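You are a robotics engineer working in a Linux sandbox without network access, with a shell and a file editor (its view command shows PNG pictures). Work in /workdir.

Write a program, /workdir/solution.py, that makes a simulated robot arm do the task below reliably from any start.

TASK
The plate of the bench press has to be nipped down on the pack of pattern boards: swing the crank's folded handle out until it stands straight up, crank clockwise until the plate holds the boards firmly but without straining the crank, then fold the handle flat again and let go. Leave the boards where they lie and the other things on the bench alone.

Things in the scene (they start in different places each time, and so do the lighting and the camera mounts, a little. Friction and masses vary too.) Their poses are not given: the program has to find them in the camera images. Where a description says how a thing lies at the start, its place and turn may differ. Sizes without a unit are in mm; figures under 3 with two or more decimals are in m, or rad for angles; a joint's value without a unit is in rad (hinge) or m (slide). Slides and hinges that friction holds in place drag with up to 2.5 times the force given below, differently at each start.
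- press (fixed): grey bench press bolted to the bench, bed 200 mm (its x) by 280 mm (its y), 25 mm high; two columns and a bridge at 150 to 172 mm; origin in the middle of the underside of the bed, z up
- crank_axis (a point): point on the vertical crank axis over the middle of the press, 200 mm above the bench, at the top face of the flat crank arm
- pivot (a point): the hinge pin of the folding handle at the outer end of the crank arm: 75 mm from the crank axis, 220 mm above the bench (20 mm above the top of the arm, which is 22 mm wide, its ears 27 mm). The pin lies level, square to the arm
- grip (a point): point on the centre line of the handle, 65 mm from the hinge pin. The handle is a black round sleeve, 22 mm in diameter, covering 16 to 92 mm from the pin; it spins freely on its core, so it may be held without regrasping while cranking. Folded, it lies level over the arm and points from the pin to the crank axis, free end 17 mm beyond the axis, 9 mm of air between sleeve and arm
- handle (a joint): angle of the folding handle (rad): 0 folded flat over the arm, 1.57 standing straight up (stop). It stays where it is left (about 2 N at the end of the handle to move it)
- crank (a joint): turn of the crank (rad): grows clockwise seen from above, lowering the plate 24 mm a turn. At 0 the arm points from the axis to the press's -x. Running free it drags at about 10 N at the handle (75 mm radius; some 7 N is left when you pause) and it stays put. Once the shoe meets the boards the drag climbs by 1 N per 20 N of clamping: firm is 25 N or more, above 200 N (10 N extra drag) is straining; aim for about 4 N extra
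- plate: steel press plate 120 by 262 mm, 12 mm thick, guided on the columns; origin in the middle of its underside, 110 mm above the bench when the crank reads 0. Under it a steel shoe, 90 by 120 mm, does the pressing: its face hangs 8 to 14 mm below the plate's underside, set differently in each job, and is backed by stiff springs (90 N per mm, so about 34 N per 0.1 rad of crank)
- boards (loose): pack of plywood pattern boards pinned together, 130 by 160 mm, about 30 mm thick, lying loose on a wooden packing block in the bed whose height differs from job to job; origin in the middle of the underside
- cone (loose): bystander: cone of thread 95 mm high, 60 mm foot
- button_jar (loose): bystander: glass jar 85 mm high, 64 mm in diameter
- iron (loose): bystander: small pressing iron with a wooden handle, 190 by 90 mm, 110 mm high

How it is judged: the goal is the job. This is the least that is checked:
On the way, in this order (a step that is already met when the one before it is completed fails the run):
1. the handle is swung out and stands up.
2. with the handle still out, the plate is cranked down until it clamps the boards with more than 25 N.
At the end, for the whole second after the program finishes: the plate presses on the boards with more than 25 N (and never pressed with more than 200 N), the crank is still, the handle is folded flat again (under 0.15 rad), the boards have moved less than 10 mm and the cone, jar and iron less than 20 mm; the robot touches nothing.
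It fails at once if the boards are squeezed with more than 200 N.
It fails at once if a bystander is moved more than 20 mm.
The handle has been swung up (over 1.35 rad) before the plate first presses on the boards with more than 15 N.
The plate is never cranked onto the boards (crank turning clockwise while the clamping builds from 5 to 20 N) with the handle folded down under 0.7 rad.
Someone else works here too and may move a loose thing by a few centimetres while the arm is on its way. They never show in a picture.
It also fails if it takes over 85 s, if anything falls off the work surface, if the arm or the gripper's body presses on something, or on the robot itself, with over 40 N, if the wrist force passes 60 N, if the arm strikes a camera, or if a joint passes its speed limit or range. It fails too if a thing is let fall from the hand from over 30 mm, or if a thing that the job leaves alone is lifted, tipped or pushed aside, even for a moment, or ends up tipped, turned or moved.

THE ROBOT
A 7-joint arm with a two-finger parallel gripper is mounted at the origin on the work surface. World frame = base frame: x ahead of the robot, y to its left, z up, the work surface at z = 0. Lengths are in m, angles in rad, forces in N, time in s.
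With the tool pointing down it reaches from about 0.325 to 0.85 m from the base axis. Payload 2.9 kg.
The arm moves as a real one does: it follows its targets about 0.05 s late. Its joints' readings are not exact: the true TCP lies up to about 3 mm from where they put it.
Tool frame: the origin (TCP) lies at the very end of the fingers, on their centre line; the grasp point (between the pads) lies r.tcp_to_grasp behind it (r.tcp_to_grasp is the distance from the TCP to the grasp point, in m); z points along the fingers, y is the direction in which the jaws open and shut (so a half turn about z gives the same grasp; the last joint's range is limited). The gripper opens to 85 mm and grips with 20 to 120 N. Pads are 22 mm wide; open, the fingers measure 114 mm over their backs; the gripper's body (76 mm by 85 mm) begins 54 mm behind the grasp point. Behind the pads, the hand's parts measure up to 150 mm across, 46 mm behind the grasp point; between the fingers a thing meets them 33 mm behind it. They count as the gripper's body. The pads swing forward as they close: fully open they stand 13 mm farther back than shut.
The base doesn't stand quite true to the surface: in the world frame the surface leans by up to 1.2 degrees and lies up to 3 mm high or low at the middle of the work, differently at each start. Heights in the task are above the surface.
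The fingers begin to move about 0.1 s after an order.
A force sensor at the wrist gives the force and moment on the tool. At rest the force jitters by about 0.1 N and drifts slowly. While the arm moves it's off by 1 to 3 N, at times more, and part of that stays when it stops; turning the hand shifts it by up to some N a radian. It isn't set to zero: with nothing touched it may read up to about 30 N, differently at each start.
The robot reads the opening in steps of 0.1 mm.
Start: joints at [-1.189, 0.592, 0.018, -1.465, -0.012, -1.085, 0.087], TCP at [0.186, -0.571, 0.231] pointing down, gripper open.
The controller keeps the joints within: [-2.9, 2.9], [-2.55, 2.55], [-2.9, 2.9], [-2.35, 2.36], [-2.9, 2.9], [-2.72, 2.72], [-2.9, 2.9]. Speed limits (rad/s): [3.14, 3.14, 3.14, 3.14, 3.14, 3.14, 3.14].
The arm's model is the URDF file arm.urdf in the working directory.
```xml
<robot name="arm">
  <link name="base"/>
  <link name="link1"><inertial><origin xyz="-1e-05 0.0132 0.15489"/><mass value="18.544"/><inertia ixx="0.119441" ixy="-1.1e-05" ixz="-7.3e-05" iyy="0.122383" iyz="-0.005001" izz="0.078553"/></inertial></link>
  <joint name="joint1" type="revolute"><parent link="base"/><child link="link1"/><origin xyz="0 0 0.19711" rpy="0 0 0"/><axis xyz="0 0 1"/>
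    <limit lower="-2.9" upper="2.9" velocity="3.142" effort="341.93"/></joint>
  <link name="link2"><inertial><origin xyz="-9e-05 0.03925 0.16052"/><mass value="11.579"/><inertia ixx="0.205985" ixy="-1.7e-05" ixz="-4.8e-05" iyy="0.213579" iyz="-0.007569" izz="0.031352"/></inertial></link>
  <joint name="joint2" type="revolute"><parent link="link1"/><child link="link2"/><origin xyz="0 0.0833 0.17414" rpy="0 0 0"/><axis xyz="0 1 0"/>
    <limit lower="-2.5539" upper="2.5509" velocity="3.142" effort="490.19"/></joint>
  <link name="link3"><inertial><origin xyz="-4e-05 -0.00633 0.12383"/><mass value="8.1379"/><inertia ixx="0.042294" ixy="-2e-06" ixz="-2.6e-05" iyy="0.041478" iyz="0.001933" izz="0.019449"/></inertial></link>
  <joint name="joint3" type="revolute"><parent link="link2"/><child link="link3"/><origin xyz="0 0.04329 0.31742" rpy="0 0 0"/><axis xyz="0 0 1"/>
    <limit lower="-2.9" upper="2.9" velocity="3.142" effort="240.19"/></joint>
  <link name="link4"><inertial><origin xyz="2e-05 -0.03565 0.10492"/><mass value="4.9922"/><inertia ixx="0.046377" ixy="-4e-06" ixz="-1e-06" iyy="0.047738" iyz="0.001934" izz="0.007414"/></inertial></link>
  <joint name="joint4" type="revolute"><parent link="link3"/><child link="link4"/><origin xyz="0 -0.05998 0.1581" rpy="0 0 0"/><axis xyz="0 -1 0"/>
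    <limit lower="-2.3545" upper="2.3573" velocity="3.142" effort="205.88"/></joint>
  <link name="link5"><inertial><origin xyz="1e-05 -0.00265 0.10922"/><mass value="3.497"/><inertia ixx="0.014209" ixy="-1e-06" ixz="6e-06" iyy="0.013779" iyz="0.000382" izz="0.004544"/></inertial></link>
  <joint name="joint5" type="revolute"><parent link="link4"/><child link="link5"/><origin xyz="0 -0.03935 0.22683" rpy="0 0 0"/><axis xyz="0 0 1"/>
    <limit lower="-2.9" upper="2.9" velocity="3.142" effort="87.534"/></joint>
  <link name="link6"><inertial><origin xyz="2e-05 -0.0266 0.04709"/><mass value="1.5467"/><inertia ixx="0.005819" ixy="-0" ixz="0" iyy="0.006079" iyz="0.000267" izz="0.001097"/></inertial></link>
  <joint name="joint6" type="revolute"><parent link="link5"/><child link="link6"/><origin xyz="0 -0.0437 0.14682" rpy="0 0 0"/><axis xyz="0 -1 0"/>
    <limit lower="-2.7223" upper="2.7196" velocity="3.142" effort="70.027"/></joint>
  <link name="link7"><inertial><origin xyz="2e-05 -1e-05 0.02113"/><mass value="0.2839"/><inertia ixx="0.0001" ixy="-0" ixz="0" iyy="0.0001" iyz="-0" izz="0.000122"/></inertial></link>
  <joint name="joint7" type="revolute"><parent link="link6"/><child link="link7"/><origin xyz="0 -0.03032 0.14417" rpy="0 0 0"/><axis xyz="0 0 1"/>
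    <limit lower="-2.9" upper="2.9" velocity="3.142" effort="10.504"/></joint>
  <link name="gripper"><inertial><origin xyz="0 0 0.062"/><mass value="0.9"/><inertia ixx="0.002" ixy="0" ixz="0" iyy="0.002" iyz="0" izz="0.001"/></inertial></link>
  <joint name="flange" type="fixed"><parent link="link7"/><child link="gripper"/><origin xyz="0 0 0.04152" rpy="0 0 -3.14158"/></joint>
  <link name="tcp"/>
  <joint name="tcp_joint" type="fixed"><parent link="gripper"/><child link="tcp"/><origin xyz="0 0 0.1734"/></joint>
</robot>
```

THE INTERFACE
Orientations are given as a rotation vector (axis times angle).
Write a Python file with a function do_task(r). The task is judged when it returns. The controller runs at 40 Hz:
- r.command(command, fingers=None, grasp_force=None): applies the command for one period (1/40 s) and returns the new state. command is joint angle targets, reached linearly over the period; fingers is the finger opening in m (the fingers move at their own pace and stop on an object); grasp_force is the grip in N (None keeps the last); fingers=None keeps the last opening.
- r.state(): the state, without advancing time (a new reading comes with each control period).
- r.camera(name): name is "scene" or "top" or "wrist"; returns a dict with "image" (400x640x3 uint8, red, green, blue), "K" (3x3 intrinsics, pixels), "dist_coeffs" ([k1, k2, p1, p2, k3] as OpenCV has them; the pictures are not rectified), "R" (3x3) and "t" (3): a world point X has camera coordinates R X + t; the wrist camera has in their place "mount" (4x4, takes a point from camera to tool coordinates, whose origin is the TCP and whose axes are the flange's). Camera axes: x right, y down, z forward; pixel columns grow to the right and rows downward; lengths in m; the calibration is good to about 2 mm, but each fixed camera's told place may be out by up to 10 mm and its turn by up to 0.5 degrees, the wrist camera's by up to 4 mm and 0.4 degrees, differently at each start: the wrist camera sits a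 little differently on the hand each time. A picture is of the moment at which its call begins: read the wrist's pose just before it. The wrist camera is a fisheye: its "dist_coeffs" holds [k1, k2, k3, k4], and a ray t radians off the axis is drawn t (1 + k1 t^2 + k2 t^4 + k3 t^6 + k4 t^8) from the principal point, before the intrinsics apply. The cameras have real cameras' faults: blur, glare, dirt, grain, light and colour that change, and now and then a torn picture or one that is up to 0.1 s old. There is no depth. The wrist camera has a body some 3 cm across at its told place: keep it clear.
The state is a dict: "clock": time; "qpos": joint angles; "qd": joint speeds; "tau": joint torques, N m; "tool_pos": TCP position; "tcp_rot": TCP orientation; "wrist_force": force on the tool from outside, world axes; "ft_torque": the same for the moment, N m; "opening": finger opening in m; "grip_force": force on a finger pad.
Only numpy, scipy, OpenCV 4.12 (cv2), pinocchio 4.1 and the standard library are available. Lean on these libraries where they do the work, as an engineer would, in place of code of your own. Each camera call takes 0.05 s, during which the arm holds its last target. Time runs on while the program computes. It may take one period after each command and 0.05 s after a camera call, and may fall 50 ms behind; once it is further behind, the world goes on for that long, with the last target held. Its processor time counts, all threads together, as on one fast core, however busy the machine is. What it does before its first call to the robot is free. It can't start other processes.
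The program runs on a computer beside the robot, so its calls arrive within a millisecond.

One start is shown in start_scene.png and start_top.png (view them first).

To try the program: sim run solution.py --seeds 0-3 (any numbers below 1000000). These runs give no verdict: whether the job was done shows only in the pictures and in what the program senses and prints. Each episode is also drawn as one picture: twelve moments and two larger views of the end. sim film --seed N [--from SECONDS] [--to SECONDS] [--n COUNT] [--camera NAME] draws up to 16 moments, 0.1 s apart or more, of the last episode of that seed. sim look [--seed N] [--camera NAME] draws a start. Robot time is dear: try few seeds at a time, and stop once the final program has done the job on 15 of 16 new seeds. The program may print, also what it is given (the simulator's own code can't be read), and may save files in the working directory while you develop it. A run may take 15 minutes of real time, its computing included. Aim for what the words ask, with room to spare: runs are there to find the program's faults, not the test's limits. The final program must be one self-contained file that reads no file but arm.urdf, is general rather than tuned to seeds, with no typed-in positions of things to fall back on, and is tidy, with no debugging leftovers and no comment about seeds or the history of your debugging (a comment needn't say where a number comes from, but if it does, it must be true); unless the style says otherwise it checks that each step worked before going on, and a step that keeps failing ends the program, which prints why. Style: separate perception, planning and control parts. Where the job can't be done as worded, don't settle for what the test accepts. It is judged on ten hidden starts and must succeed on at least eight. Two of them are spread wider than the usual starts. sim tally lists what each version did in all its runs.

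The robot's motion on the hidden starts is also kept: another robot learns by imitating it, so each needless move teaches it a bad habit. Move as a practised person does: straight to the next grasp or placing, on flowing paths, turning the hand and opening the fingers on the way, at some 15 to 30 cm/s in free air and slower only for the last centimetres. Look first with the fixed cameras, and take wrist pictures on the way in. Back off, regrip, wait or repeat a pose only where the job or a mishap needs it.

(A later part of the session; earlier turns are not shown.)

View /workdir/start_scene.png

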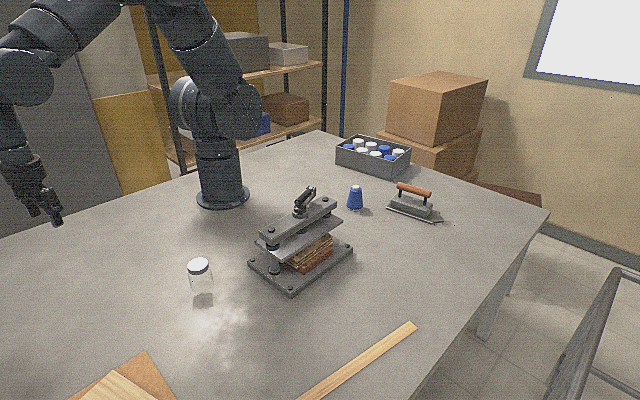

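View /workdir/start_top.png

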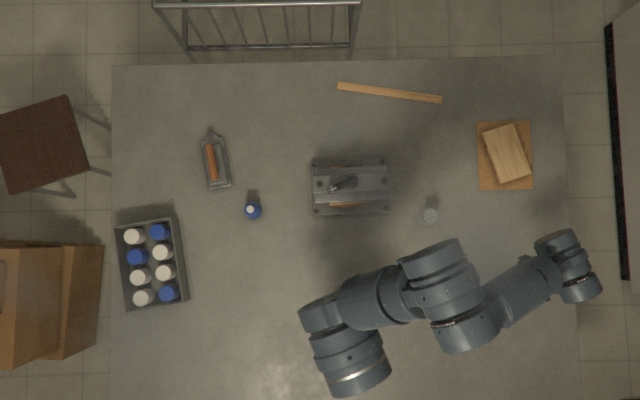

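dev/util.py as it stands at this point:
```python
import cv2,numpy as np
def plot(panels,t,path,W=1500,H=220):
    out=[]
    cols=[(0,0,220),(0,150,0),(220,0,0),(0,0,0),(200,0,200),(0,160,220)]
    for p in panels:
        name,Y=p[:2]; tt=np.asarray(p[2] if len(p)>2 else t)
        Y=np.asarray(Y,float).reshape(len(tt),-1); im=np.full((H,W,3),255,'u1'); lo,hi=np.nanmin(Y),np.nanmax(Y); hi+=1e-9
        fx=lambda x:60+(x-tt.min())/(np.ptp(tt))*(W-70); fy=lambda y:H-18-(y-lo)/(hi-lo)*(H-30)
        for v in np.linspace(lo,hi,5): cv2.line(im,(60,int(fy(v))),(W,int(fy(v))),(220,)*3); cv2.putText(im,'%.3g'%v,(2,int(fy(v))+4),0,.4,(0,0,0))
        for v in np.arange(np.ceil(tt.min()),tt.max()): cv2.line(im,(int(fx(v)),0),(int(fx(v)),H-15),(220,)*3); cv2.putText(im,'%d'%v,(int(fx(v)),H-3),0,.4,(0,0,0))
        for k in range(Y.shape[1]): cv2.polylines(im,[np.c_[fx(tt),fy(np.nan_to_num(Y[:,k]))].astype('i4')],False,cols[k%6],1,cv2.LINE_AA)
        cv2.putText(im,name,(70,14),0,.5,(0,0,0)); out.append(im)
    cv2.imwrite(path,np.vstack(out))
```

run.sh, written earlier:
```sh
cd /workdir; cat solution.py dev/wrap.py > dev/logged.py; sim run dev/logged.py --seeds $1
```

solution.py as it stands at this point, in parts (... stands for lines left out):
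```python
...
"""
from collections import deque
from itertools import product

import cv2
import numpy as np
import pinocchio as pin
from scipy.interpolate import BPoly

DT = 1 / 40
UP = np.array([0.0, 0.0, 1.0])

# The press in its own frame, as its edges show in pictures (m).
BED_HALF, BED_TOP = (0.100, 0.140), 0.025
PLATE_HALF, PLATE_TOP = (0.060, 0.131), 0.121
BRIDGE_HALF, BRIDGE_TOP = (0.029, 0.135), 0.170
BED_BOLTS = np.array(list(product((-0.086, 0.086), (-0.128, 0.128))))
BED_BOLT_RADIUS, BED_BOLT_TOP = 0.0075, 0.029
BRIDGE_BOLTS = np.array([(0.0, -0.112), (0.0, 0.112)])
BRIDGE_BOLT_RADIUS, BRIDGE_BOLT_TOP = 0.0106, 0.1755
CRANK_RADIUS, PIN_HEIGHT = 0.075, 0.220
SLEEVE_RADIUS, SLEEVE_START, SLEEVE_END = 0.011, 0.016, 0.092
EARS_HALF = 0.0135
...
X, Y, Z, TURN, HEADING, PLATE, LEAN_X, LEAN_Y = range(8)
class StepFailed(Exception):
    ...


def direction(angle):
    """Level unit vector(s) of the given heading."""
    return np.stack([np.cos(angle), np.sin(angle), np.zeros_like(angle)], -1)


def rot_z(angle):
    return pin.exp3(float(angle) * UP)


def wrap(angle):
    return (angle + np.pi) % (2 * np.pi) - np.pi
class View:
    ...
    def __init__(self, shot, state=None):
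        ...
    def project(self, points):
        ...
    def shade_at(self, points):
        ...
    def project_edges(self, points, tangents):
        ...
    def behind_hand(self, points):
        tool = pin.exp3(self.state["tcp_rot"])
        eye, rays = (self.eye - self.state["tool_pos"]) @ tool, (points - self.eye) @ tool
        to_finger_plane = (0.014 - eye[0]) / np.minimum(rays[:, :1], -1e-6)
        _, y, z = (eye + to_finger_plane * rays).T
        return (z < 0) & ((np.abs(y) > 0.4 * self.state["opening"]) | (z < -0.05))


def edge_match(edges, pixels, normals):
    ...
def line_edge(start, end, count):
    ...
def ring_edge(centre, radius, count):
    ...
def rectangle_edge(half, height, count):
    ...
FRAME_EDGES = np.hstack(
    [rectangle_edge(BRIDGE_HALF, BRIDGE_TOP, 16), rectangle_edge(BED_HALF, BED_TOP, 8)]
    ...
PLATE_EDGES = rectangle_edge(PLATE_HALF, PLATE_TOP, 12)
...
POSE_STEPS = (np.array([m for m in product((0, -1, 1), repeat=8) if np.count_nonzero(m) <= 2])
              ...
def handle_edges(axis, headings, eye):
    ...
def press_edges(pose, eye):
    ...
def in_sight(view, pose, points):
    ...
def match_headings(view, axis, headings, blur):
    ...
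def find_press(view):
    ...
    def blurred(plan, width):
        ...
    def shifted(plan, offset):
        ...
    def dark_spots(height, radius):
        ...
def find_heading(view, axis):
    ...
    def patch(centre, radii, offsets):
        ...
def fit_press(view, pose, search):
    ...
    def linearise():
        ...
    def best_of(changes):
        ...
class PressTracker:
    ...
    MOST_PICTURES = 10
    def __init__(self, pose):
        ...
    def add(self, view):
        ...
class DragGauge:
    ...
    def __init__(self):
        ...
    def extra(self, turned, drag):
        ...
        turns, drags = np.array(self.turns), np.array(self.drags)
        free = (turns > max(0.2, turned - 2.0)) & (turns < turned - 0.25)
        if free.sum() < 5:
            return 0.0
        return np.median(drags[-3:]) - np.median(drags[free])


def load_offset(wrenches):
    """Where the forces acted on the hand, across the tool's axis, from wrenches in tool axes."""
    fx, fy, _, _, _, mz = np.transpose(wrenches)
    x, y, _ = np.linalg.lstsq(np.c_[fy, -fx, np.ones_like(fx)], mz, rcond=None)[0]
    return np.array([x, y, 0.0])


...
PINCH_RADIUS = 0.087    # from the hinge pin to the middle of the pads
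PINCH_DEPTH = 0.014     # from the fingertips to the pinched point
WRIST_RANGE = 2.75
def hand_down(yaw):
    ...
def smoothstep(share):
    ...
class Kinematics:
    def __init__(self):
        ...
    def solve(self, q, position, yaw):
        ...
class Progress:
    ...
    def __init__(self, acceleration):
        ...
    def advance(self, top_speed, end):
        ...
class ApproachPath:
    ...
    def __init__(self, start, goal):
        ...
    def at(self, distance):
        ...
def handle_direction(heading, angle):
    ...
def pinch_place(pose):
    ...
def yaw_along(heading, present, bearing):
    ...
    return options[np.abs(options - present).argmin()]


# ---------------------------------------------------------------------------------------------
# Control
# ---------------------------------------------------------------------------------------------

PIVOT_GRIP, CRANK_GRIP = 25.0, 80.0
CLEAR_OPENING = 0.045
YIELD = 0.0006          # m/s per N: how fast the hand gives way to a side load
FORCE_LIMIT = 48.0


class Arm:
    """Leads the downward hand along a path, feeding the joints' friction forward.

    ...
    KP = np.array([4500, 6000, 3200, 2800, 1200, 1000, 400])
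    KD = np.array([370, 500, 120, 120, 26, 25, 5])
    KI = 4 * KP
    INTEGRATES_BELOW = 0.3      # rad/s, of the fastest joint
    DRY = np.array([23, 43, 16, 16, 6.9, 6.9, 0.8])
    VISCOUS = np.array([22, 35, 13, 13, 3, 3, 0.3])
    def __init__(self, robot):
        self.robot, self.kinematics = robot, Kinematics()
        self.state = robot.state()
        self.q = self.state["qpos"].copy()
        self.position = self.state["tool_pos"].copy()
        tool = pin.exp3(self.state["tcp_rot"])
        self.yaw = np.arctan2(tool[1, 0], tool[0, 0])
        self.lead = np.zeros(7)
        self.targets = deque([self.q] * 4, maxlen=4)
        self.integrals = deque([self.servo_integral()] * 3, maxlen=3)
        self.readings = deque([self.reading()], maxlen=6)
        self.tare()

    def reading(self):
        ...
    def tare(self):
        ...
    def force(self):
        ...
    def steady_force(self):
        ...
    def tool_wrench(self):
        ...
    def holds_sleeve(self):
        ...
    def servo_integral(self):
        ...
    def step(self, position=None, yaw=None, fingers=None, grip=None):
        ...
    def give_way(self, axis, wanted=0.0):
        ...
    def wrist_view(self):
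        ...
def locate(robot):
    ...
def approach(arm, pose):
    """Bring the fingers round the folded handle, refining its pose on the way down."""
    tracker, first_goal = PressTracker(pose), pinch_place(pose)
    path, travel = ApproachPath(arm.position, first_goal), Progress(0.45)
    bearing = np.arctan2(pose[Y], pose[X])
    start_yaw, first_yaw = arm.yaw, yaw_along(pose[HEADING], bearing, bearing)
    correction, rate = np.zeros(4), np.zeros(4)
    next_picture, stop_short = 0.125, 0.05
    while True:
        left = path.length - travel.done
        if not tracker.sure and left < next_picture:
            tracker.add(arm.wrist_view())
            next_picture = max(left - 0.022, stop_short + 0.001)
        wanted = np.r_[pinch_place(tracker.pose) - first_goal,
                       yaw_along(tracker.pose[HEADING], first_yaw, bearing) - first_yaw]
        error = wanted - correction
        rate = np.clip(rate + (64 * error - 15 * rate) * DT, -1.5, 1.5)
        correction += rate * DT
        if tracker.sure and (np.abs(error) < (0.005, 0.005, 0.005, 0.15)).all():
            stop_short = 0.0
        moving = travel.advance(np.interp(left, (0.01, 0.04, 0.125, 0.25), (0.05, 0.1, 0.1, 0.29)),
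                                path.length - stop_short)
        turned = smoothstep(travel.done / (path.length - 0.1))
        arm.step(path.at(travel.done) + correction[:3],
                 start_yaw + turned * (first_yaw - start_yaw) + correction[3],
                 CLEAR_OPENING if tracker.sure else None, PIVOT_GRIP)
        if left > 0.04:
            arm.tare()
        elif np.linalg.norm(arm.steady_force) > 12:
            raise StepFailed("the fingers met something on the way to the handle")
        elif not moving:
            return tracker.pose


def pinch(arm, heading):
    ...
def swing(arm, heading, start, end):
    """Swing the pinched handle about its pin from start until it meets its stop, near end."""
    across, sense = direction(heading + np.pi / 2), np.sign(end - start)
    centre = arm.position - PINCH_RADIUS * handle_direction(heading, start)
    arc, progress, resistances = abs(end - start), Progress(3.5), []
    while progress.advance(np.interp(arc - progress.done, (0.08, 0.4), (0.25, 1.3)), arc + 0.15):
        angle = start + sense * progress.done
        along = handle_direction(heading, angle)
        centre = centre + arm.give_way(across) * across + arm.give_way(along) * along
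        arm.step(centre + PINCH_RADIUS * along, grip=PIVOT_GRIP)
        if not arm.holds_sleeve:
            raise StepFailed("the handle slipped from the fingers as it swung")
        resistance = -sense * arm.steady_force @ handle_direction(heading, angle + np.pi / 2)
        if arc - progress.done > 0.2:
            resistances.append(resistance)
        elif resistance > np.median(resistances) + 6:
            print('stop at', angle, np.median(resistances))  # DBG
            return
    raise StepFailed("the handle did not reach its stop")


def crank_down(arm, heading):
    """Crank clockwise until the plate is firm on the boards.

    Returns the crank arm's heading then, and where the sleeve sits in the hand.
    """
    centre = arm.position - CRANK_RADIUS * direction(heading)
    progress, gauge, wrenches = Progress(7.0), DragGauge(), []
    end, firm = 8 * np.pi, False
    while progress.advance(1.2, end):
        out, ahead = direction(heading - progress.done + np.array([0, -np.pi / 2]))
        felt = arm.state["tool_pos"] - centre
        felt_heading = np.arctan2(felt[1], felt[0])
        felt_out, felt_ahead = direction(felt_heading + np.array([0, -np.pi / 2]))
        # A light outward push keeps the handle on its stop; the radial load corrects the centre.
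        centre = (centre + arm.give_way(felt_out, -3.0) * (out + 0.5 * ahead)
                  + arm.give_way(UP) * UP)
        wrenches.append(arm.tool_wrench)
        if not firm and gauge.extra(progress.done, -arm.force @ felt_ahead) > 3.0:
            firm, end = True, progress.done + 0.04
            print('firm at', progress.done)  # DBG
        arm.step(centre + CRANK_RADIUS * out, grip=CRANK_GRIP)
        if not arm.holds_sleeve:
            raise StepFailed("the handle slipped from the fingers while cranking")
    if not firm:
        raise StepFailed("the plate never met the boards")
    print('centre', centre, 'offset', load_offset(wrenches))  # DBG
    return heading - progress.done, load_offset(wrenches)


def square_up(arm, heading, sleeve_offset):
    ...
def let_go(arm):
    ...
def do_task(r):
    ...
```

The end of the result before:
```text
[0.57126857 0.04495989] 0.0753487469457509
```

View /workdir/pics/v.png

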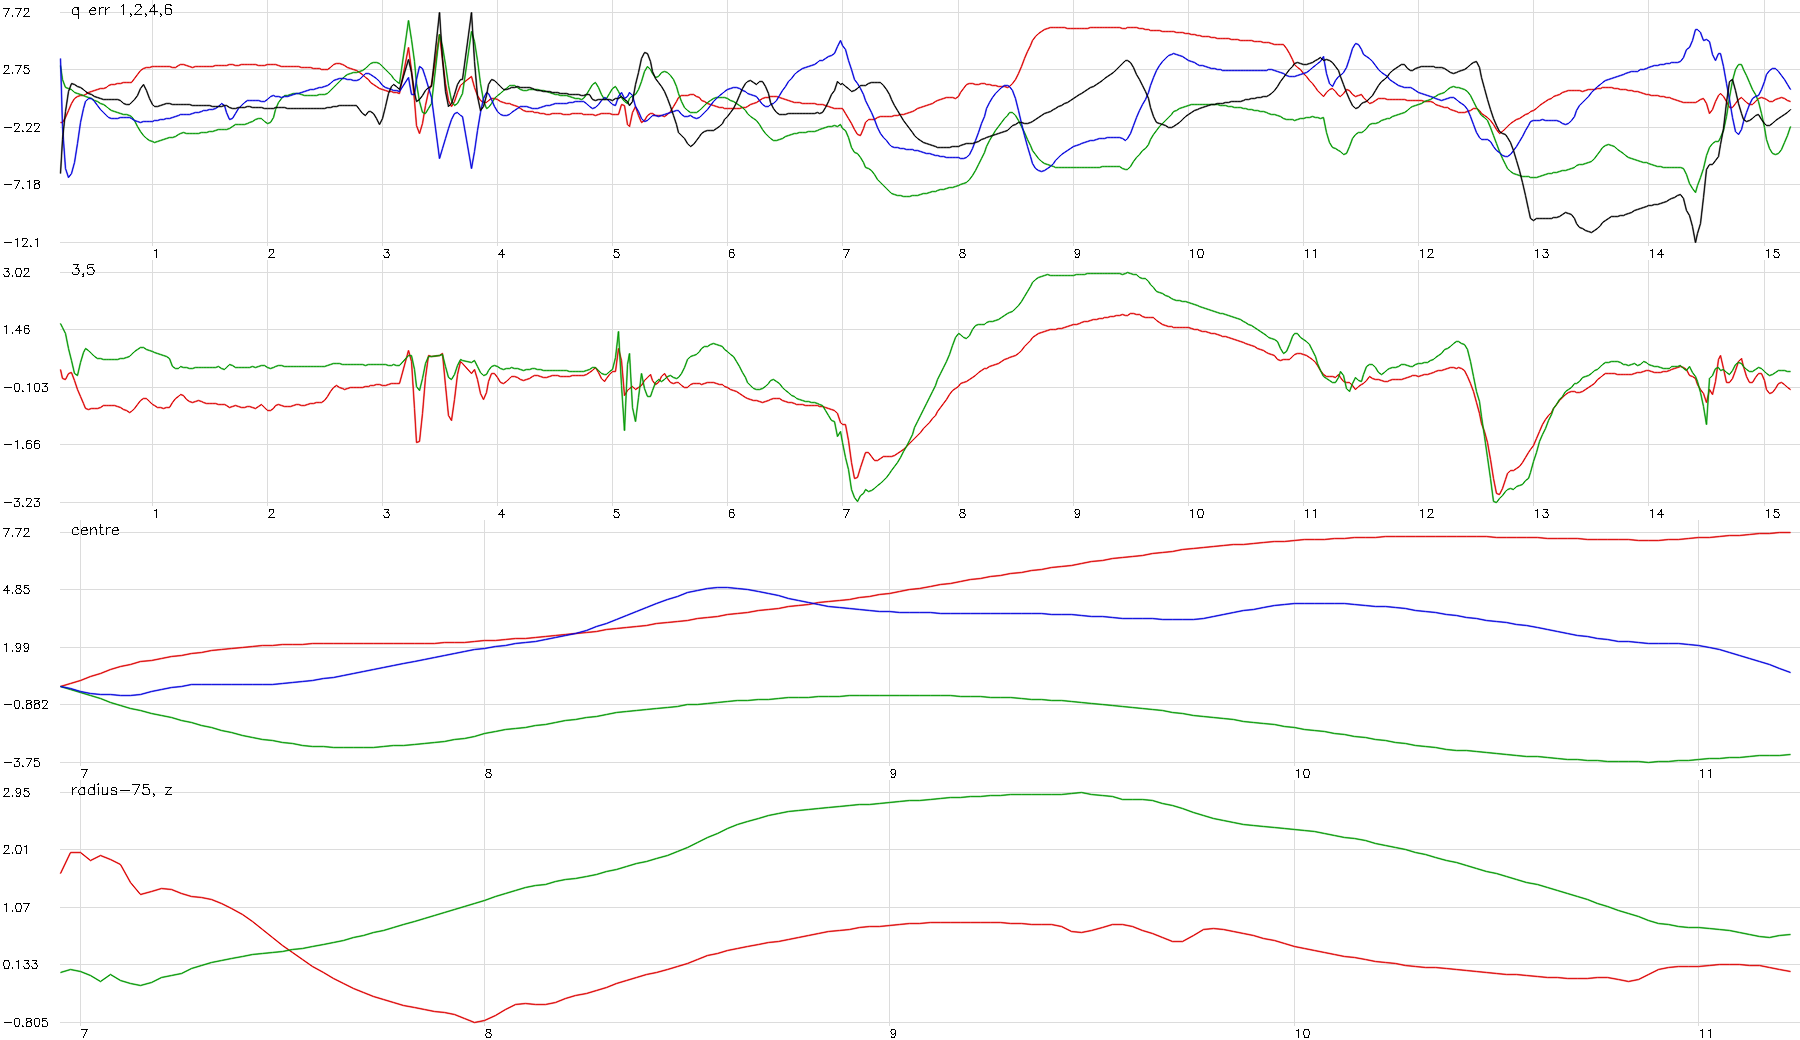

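```bash
cd /workdir; python3 - <<'E'
s=open('solution.py').read()
def rep(a,b):
    global s
    assert a in s,a
    s=s.replace(a,b)
rep("from scipy.interpolate import BPoly\n","from scipy.interpolate import BPoly\nfrom scipy.optimize import least_squares\n")
rep('''def load_offset(''','''def heading_on_circle(track, centre):
    """Heading of the crank arm at the end of the hand's track round it; centre is a first guess."""
    track = np.array(track)[:, :2]
    centre = least_squares(lambda c: np.linalg.norm(track - c, axis=1) - CRANK_RADIUS, centre[:2]).x
    return heading_of(track[-1] - centre)


def load_offset(''')
rep('''def rot_z(''','''def heading_of(vector):
    return np.arctan2(vector[1], vector[0])


def rot_z(''')
rep("""        tool = pin.exp3(self.state["tcp_rot"])
        self.yaw = np.arctan2(tool[1, 0], tool[0, 0])""","""        self.yaw = heading_of(pin.exp3(self.state["tcp_rot"])[:, 0])""")
rep("np.arctan2(pose[Y], pose[X])","heading_of(pose)")
rep("""        felt = arm.state["tool_pos"] - centre
        felt_heading = np.arctan2(felt[1], felt[0])
        felt_out, felt_ahead = direction(felt_heading + np""","""        track.append(arm.state["tool_pos"])
        felt_out, felt_ahead = direction(heading_of(track[-1] - centre) + np""")
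rep("wrenches = Progress(7.0), DragGauge(), []","track, wrenches = Progress(7.0), DragGauge(), [], []")
rep("end, firm = 8 * np.pi, False","end, firm, grip = 8 * np.pi, False, CRANK_GRIP")
rep("        arm.step(centre + CRANK_RADIUS * out, grip=CRANK_GRIP)","        grip = np.clip(-2.5 * arm.steady_force @ felt_ahead, grip, 2 * CRANK_GRIP)\n        arm.step(centre + CRANK_RADIUS * out, grip=grip)")
rep("25.0, 80.0","25.0, 45.0")
rep("YIELD = 0.0006 ","YIELD = 0.0009 ")
rep("return heading - progress.done, load","return heading_on_circle(track + [arm.state[\"tool_pos\"]], centre), load")
rep("(0.08, 0.4), (0.25, 1.3)","(0.05, 0.35), (0.18, 1.3)")
rep("np.median(resistances) + 6","np.median(resistances[-12:]) + 5")
rep("(64 * error - 15 * rate)","(36 * error - 11 * rate)")
open('solution.py','w').write(s)
E
cat > dev/t2.py <<'E'
import sys; sys.path.insert(0,'.')
from solution import *
import pickle,glob
np.set_printoptions(precision=4,suppress=True,linewidth=160)
for f in sorted(glob.glob('data/w_*')):
    d=pickle.load(open(f,'rb')); p0=find_press(View(d['top'])); print(p0)
    for _,s,c in d['V']: print(np.hstack(fit_press(View(c,s),p0,True)))
E
python3 dev/t2.py; sh dev/run.sh 4-7
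```

```text
[0.575  0.036  0.22   0.0349 3.002  0.     0.     0.    ]
[ 0.568   0.0478  0.2142  0.0234  2.939   0.0055  0.012  -0.015   0.6341  0.6624]
[ 0.5678  0.0464  0.2158  0.0249  2.904  -0.0025  0.018  -0.018   0.6813  0.6264]
[ 0.5684  0.0466  0.2166  0.0249  2.9249 -0.0015  0.012  -0.0105  0.6866  0.5494]
[ 0.5694  0.0488  0.2142  0.0189  2.981  -0.001  -0.003  -0.0045  0.6076  0.6898]
[ 0.5682  0.0478  0.2166  0.0294  2.9495 -0.0015  0.006  -0.0195  0.6813  0.483 ]
[ 0.57    0.047   0.2158  0.0249  2.9425 -0.003   0.012  -0.0135  0.6091  0.688 ]
[ 0.605   0.042   0.22   -0.1047  2.0246  0.      0.      0.    ]
[ 0.5868  0.0432  0.213  -0.1072  1.8881 -0.001   0.0105  0.003   0.533   0.4999]
[ 0.5874  0.0432  0.215  -0.1027  1.8811  0.      0.006   0.0135  0.6137  0.6068]
[ 0.5856  0.0416  0.2118 -0.1057  1.8391 -0.0055  0.009  -0.      0.6778  0.7027]
[ 0.5864  0.0356  0.2162 -0.1097  1.8848 -0.005   0.0255 -0.0015  0.5923  0.5124]
[ 0.5932  0.0414  0.2118 -0.1117  1.8288 -0.0075  0.0135  0.0045  0.6125  0.5506]
[ 0.586   0.0408  0.2134 -0.1117  1.8497 -0.004   0.0165  0.      0.5638  0.6356]
seed 4: ran (16.32 s)
  peaks (forces smoothed over 0.04 s; joint_speed as a share of its limit): {'wrist_N': 27.95, 'joint_speed': 0.51}
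  printed:
    top [ 0.692   0.021   0.22   -0.5585  2.5133  0.      0.      0.    ]
    fit [ 0.7024  0.0272  0.211  -0.5335  2.5938 -0.0005  0.003   0.0105] 0.62 0.71
    fit [ 0.7014  0.0264  0.21   -0.5325  2.6253  0.002   0.0045  0.003 ] 0.6 0.7
    fit [ 0.7025  0.0262  0.2119 -0.532   2.6375 -0.0012 -0.0007  0.0158] 0.65 0.71
    stop at 1.5736698654820689 7.044585293520802
    firm at 4.471874999999992
    centre [0.7092 0.022  0.2808] offset [-0.0032  0.0005  0.    ]
    stop at -0.02987353868717202 11.290924621721217
    /workdir/data/r_218120338.pkl
seed 5: ran (16.06 s, 0.08 s of it while the program computed)
  peaks (forces smoothed over 0.04 s; joint_speed as a share of its limit): {'wrist_N': 30.38, 'joint_speed': 0.51}
  printed:
    top [ 0.467   0.069   0.22   -0.2094  1.9897  0.      0.      0.    ]
    fit [ 0.4658  0.0662  0.2126 -0.2164  1.8603 -0.0095  0.018   0.0105] 0.69 0.66
    fit [ 0.4644  0.0656  0.2108 -0.2159  1.8883 -0.0055  0.015   0.006 ] 0.71 0.75
    fit [ 0.4645  0.0641  0.2079 -0.2232  1.8778 -0.007   0.0195  0.0053] 0.76 0.73
    stop at 1.5511698654820691 6.460920875486934
    firm at 4.711874999999994
    centre [0.4658 0.058  0.2766] offset [-0.0045 -0.0005  0.    ]
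    stop at 0.024126461312827363 9.467970610012575
    /workdir/data/r_218121038.pkl
seed 6: ran (16.02 s, 0.09 s of it while the program computed)
  peaks (forces smoothed over 0.04 s; joint_speed as a share of its limit): {'wrist_N': 19.35, 'joint_speed': 0.51}
  printed:
    top [ 0.524  -0.063   0.22    0.1745  3.1765  0.      0.      0.    ]
    fit [ 0.5258 -0.053   0.2178  0.148   3.1835  0.001   0.015   0.0165] 0.63 0.7
    fit [ 0.526  -0.0538  0.218   0.143   3.187   0.      0.018   0.021 ] 0.58 0.65
    fit [ 0.5267 -0.0544  0.2201  0.148   3.1782  0.      0.015   0.0233] 0.62 0.67
    stop at 1.5286698654820694 5.585765083800062
    firm at 5.251874999999998
    centre [ 0.5341 -0.0539  0.2847] offset [-0.0042  0.0014  0.    ]
    stop at -0.007373538687172276 7.646834976462555
    /workdir/data/r_218122359.pkl
seed 7: ran (16.3 s, 0.12 s of it while the program computed)
  peaks (forces smoothed over 0.04 s; joint_speed as a share of its limit): {'wrist_N': 22.75, 'joint_speed': 0.25}
  printed:
    top [ 0.515  -0.033   0.22   -0.6981  2.4784  0.      0.      0.    ]
    fit [ 0.51   -0.0282  0.2146 -0.7001  2.4224  0.0015  0.018   0.    ] 0.66 0.7
    fit [ 0.5094 -0.029   0.2152 -0.7006  2.4119 -0.0005  0.0195 -0.003 ] 0.66 0.72
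    fit [ 0.5097 -0.03    0.2155 -0.7009  2.4101  0.002   0.0262  0.    ] 0.68 0.73
    stop at 1.5286698654820694 7.775296532507985
    firm at 6.181875000000006
    centre [ 0.5128 -0.0369  0.2823] offset [-0.0021  0.0006  0.    ]
    stop at -0.02537353868717207 10.117656515138776
    /workdir/data/r_218122078.pkl
seed 4 drawn, picture: /workdir/pics/film_9_4.png
seed 5 drawn, picture: /workdir/pics/film_9_5.png
seed 6 drawn, picture: /workdir/pics/film_9_6.png
seed 7 drawn, picture: /workdir/pics/film_9_7.png
4 run
```

```bash
cd /workdir; cat > dev/pm.py <<'E'
import pickle,sys,glob,os,numpy as np
from util import plot
from scipy.optimize import least_squares
np.set_printoptions(precision=1,suppress=True,linewidth=160)
P=[]
for f in sorted(glob.glob('data/r_*'))[-int(sys.argv[1]):]:
    L=pickle.load(open(f,'rb'))['L'];g=lambda k:np.array([s[k] for s in L]);t=g('clock');tag=g('tag');p=g('tool_pos')
    F=g('wrist_force')-g('zero')[:,:3];Fl=F.copy()
    D=lambda a:np.array([np.cos(a),np.sin(a),0]);U=np.array([0,0,1.])
    C=tag=='crank_down'
    if C.sum()>20:
        c=least_squares(lambda c:np.linalg.norm(p[C,:2]-c,axis=1)-.075,p[C,:2].mean(0)).x
    for i,s in enumerate(L):
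        if s['tag']=='swing':
            a,h=s['angle'],s['heading']; Fl[i]=np.array([np.cos(a)*U+np.sin(a)*D(h),np.sin(a)*U-np.cos(a)*D(h),D(h+np.pi/2)])@F[i]
        if s['tag'] in('crank_down','square_up'):
            h=np.arctan2(*(p[i,:2]-c)[::-1]); Fl[i]=np.array([D(h+np.pi/2),D(h),U])@F[i]
    P.append((f,np.c_[Fl,np.clip(g('opening')*1e3,0,25)],t))
    if 'let_go' in tag:
        i=np.where(C)[0]; j=np.arange(i[0],i[-1]+8); th=-np.unwrap(np.arctan2(*(p[j,:2]-c).T[::-1])); th-=th[0]; m=(th>th.max()-1.3)&(j<i[-1]-1)
        x=least_squares(lambda x:x[0]+x[2]*np.maximum(th[m]-x[1],0)-Fl[j[m],0],[10,th.max()-.3,17]).x
        fr=(th>.3)&(th<x[1]); d=Fl[j[fr],0]; sm=np.convolve(d,np.ones(3)/3,'valid')
        k=np.where(tag=='swing')[0]
        print(f[7:-4],'drag %.1f ripple +%.1f onset %.2f slope %.0f clamp %.0f N | z pinch %.1f crank %.1f fold %.1f | r pinch %.1f fold %.1f | peak %.0f'%(x[0],sm.max()-np.median(d),x[1],x[2],340*(th.max()-x[1]),p[k[0],2]*1e3,p[C,2].mean()*1e3,p[k[-1],2]*1e3,1e3*np.linalg.norm(p[k[0],:2]-c),1e3*np.linalg.norm(p[k[-1],:2]-c),np.linalg.norm(F,axis=1).max()),c*1e3)
plot(P,None,'pics/p.png',1800,min(330,1900//len(P)))
E
python3 dev/pm.py 5
```

View /workdir/pics/p.png

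```text
217530514 drag 10.1 ripple +1.1 onset 4.57 slope 20 clamp 122 N | z pinch 198.4 crank 283.3 fold 198.4 | r pinch 8.8 fold 14.9 | peak 34 [571.4  45. ]
218120338 drag 9.8 ripple +1.0 onset 4.12 slope 19 clamp 119 N | z pinch 198.9 crank 281.8 fold 199.8 | r pinch 8.0 fold 7.4 | peak 40 [707.   23.6]
218121038 drag 10.1 ripple +0.8 onset 4.32 slope 18 clamp 131 N | z pinch 197.5 crank 280.4 fold 198.4 | r pinch 8.0 fold 14.4 | peak 39 [466.7  61.3]
218122078 drag 10.3 ripple +0.6 onset 5.77 slope 19 clamp 122 N | z pinch 200.8 crank 283.7 fold 199.2 | r pinch 7.7 fold 10.5 | peak 24 [511.5 -34.1]
218122359 drag 10.2 ripple +0.6 onset 4.88 slope 18 clamp 120 N | z pinch 203.7 crank 286.6 fold 200.6 | r pinch 6.8 fold 12.2 | peak 22 [531.1 -53. ]
```

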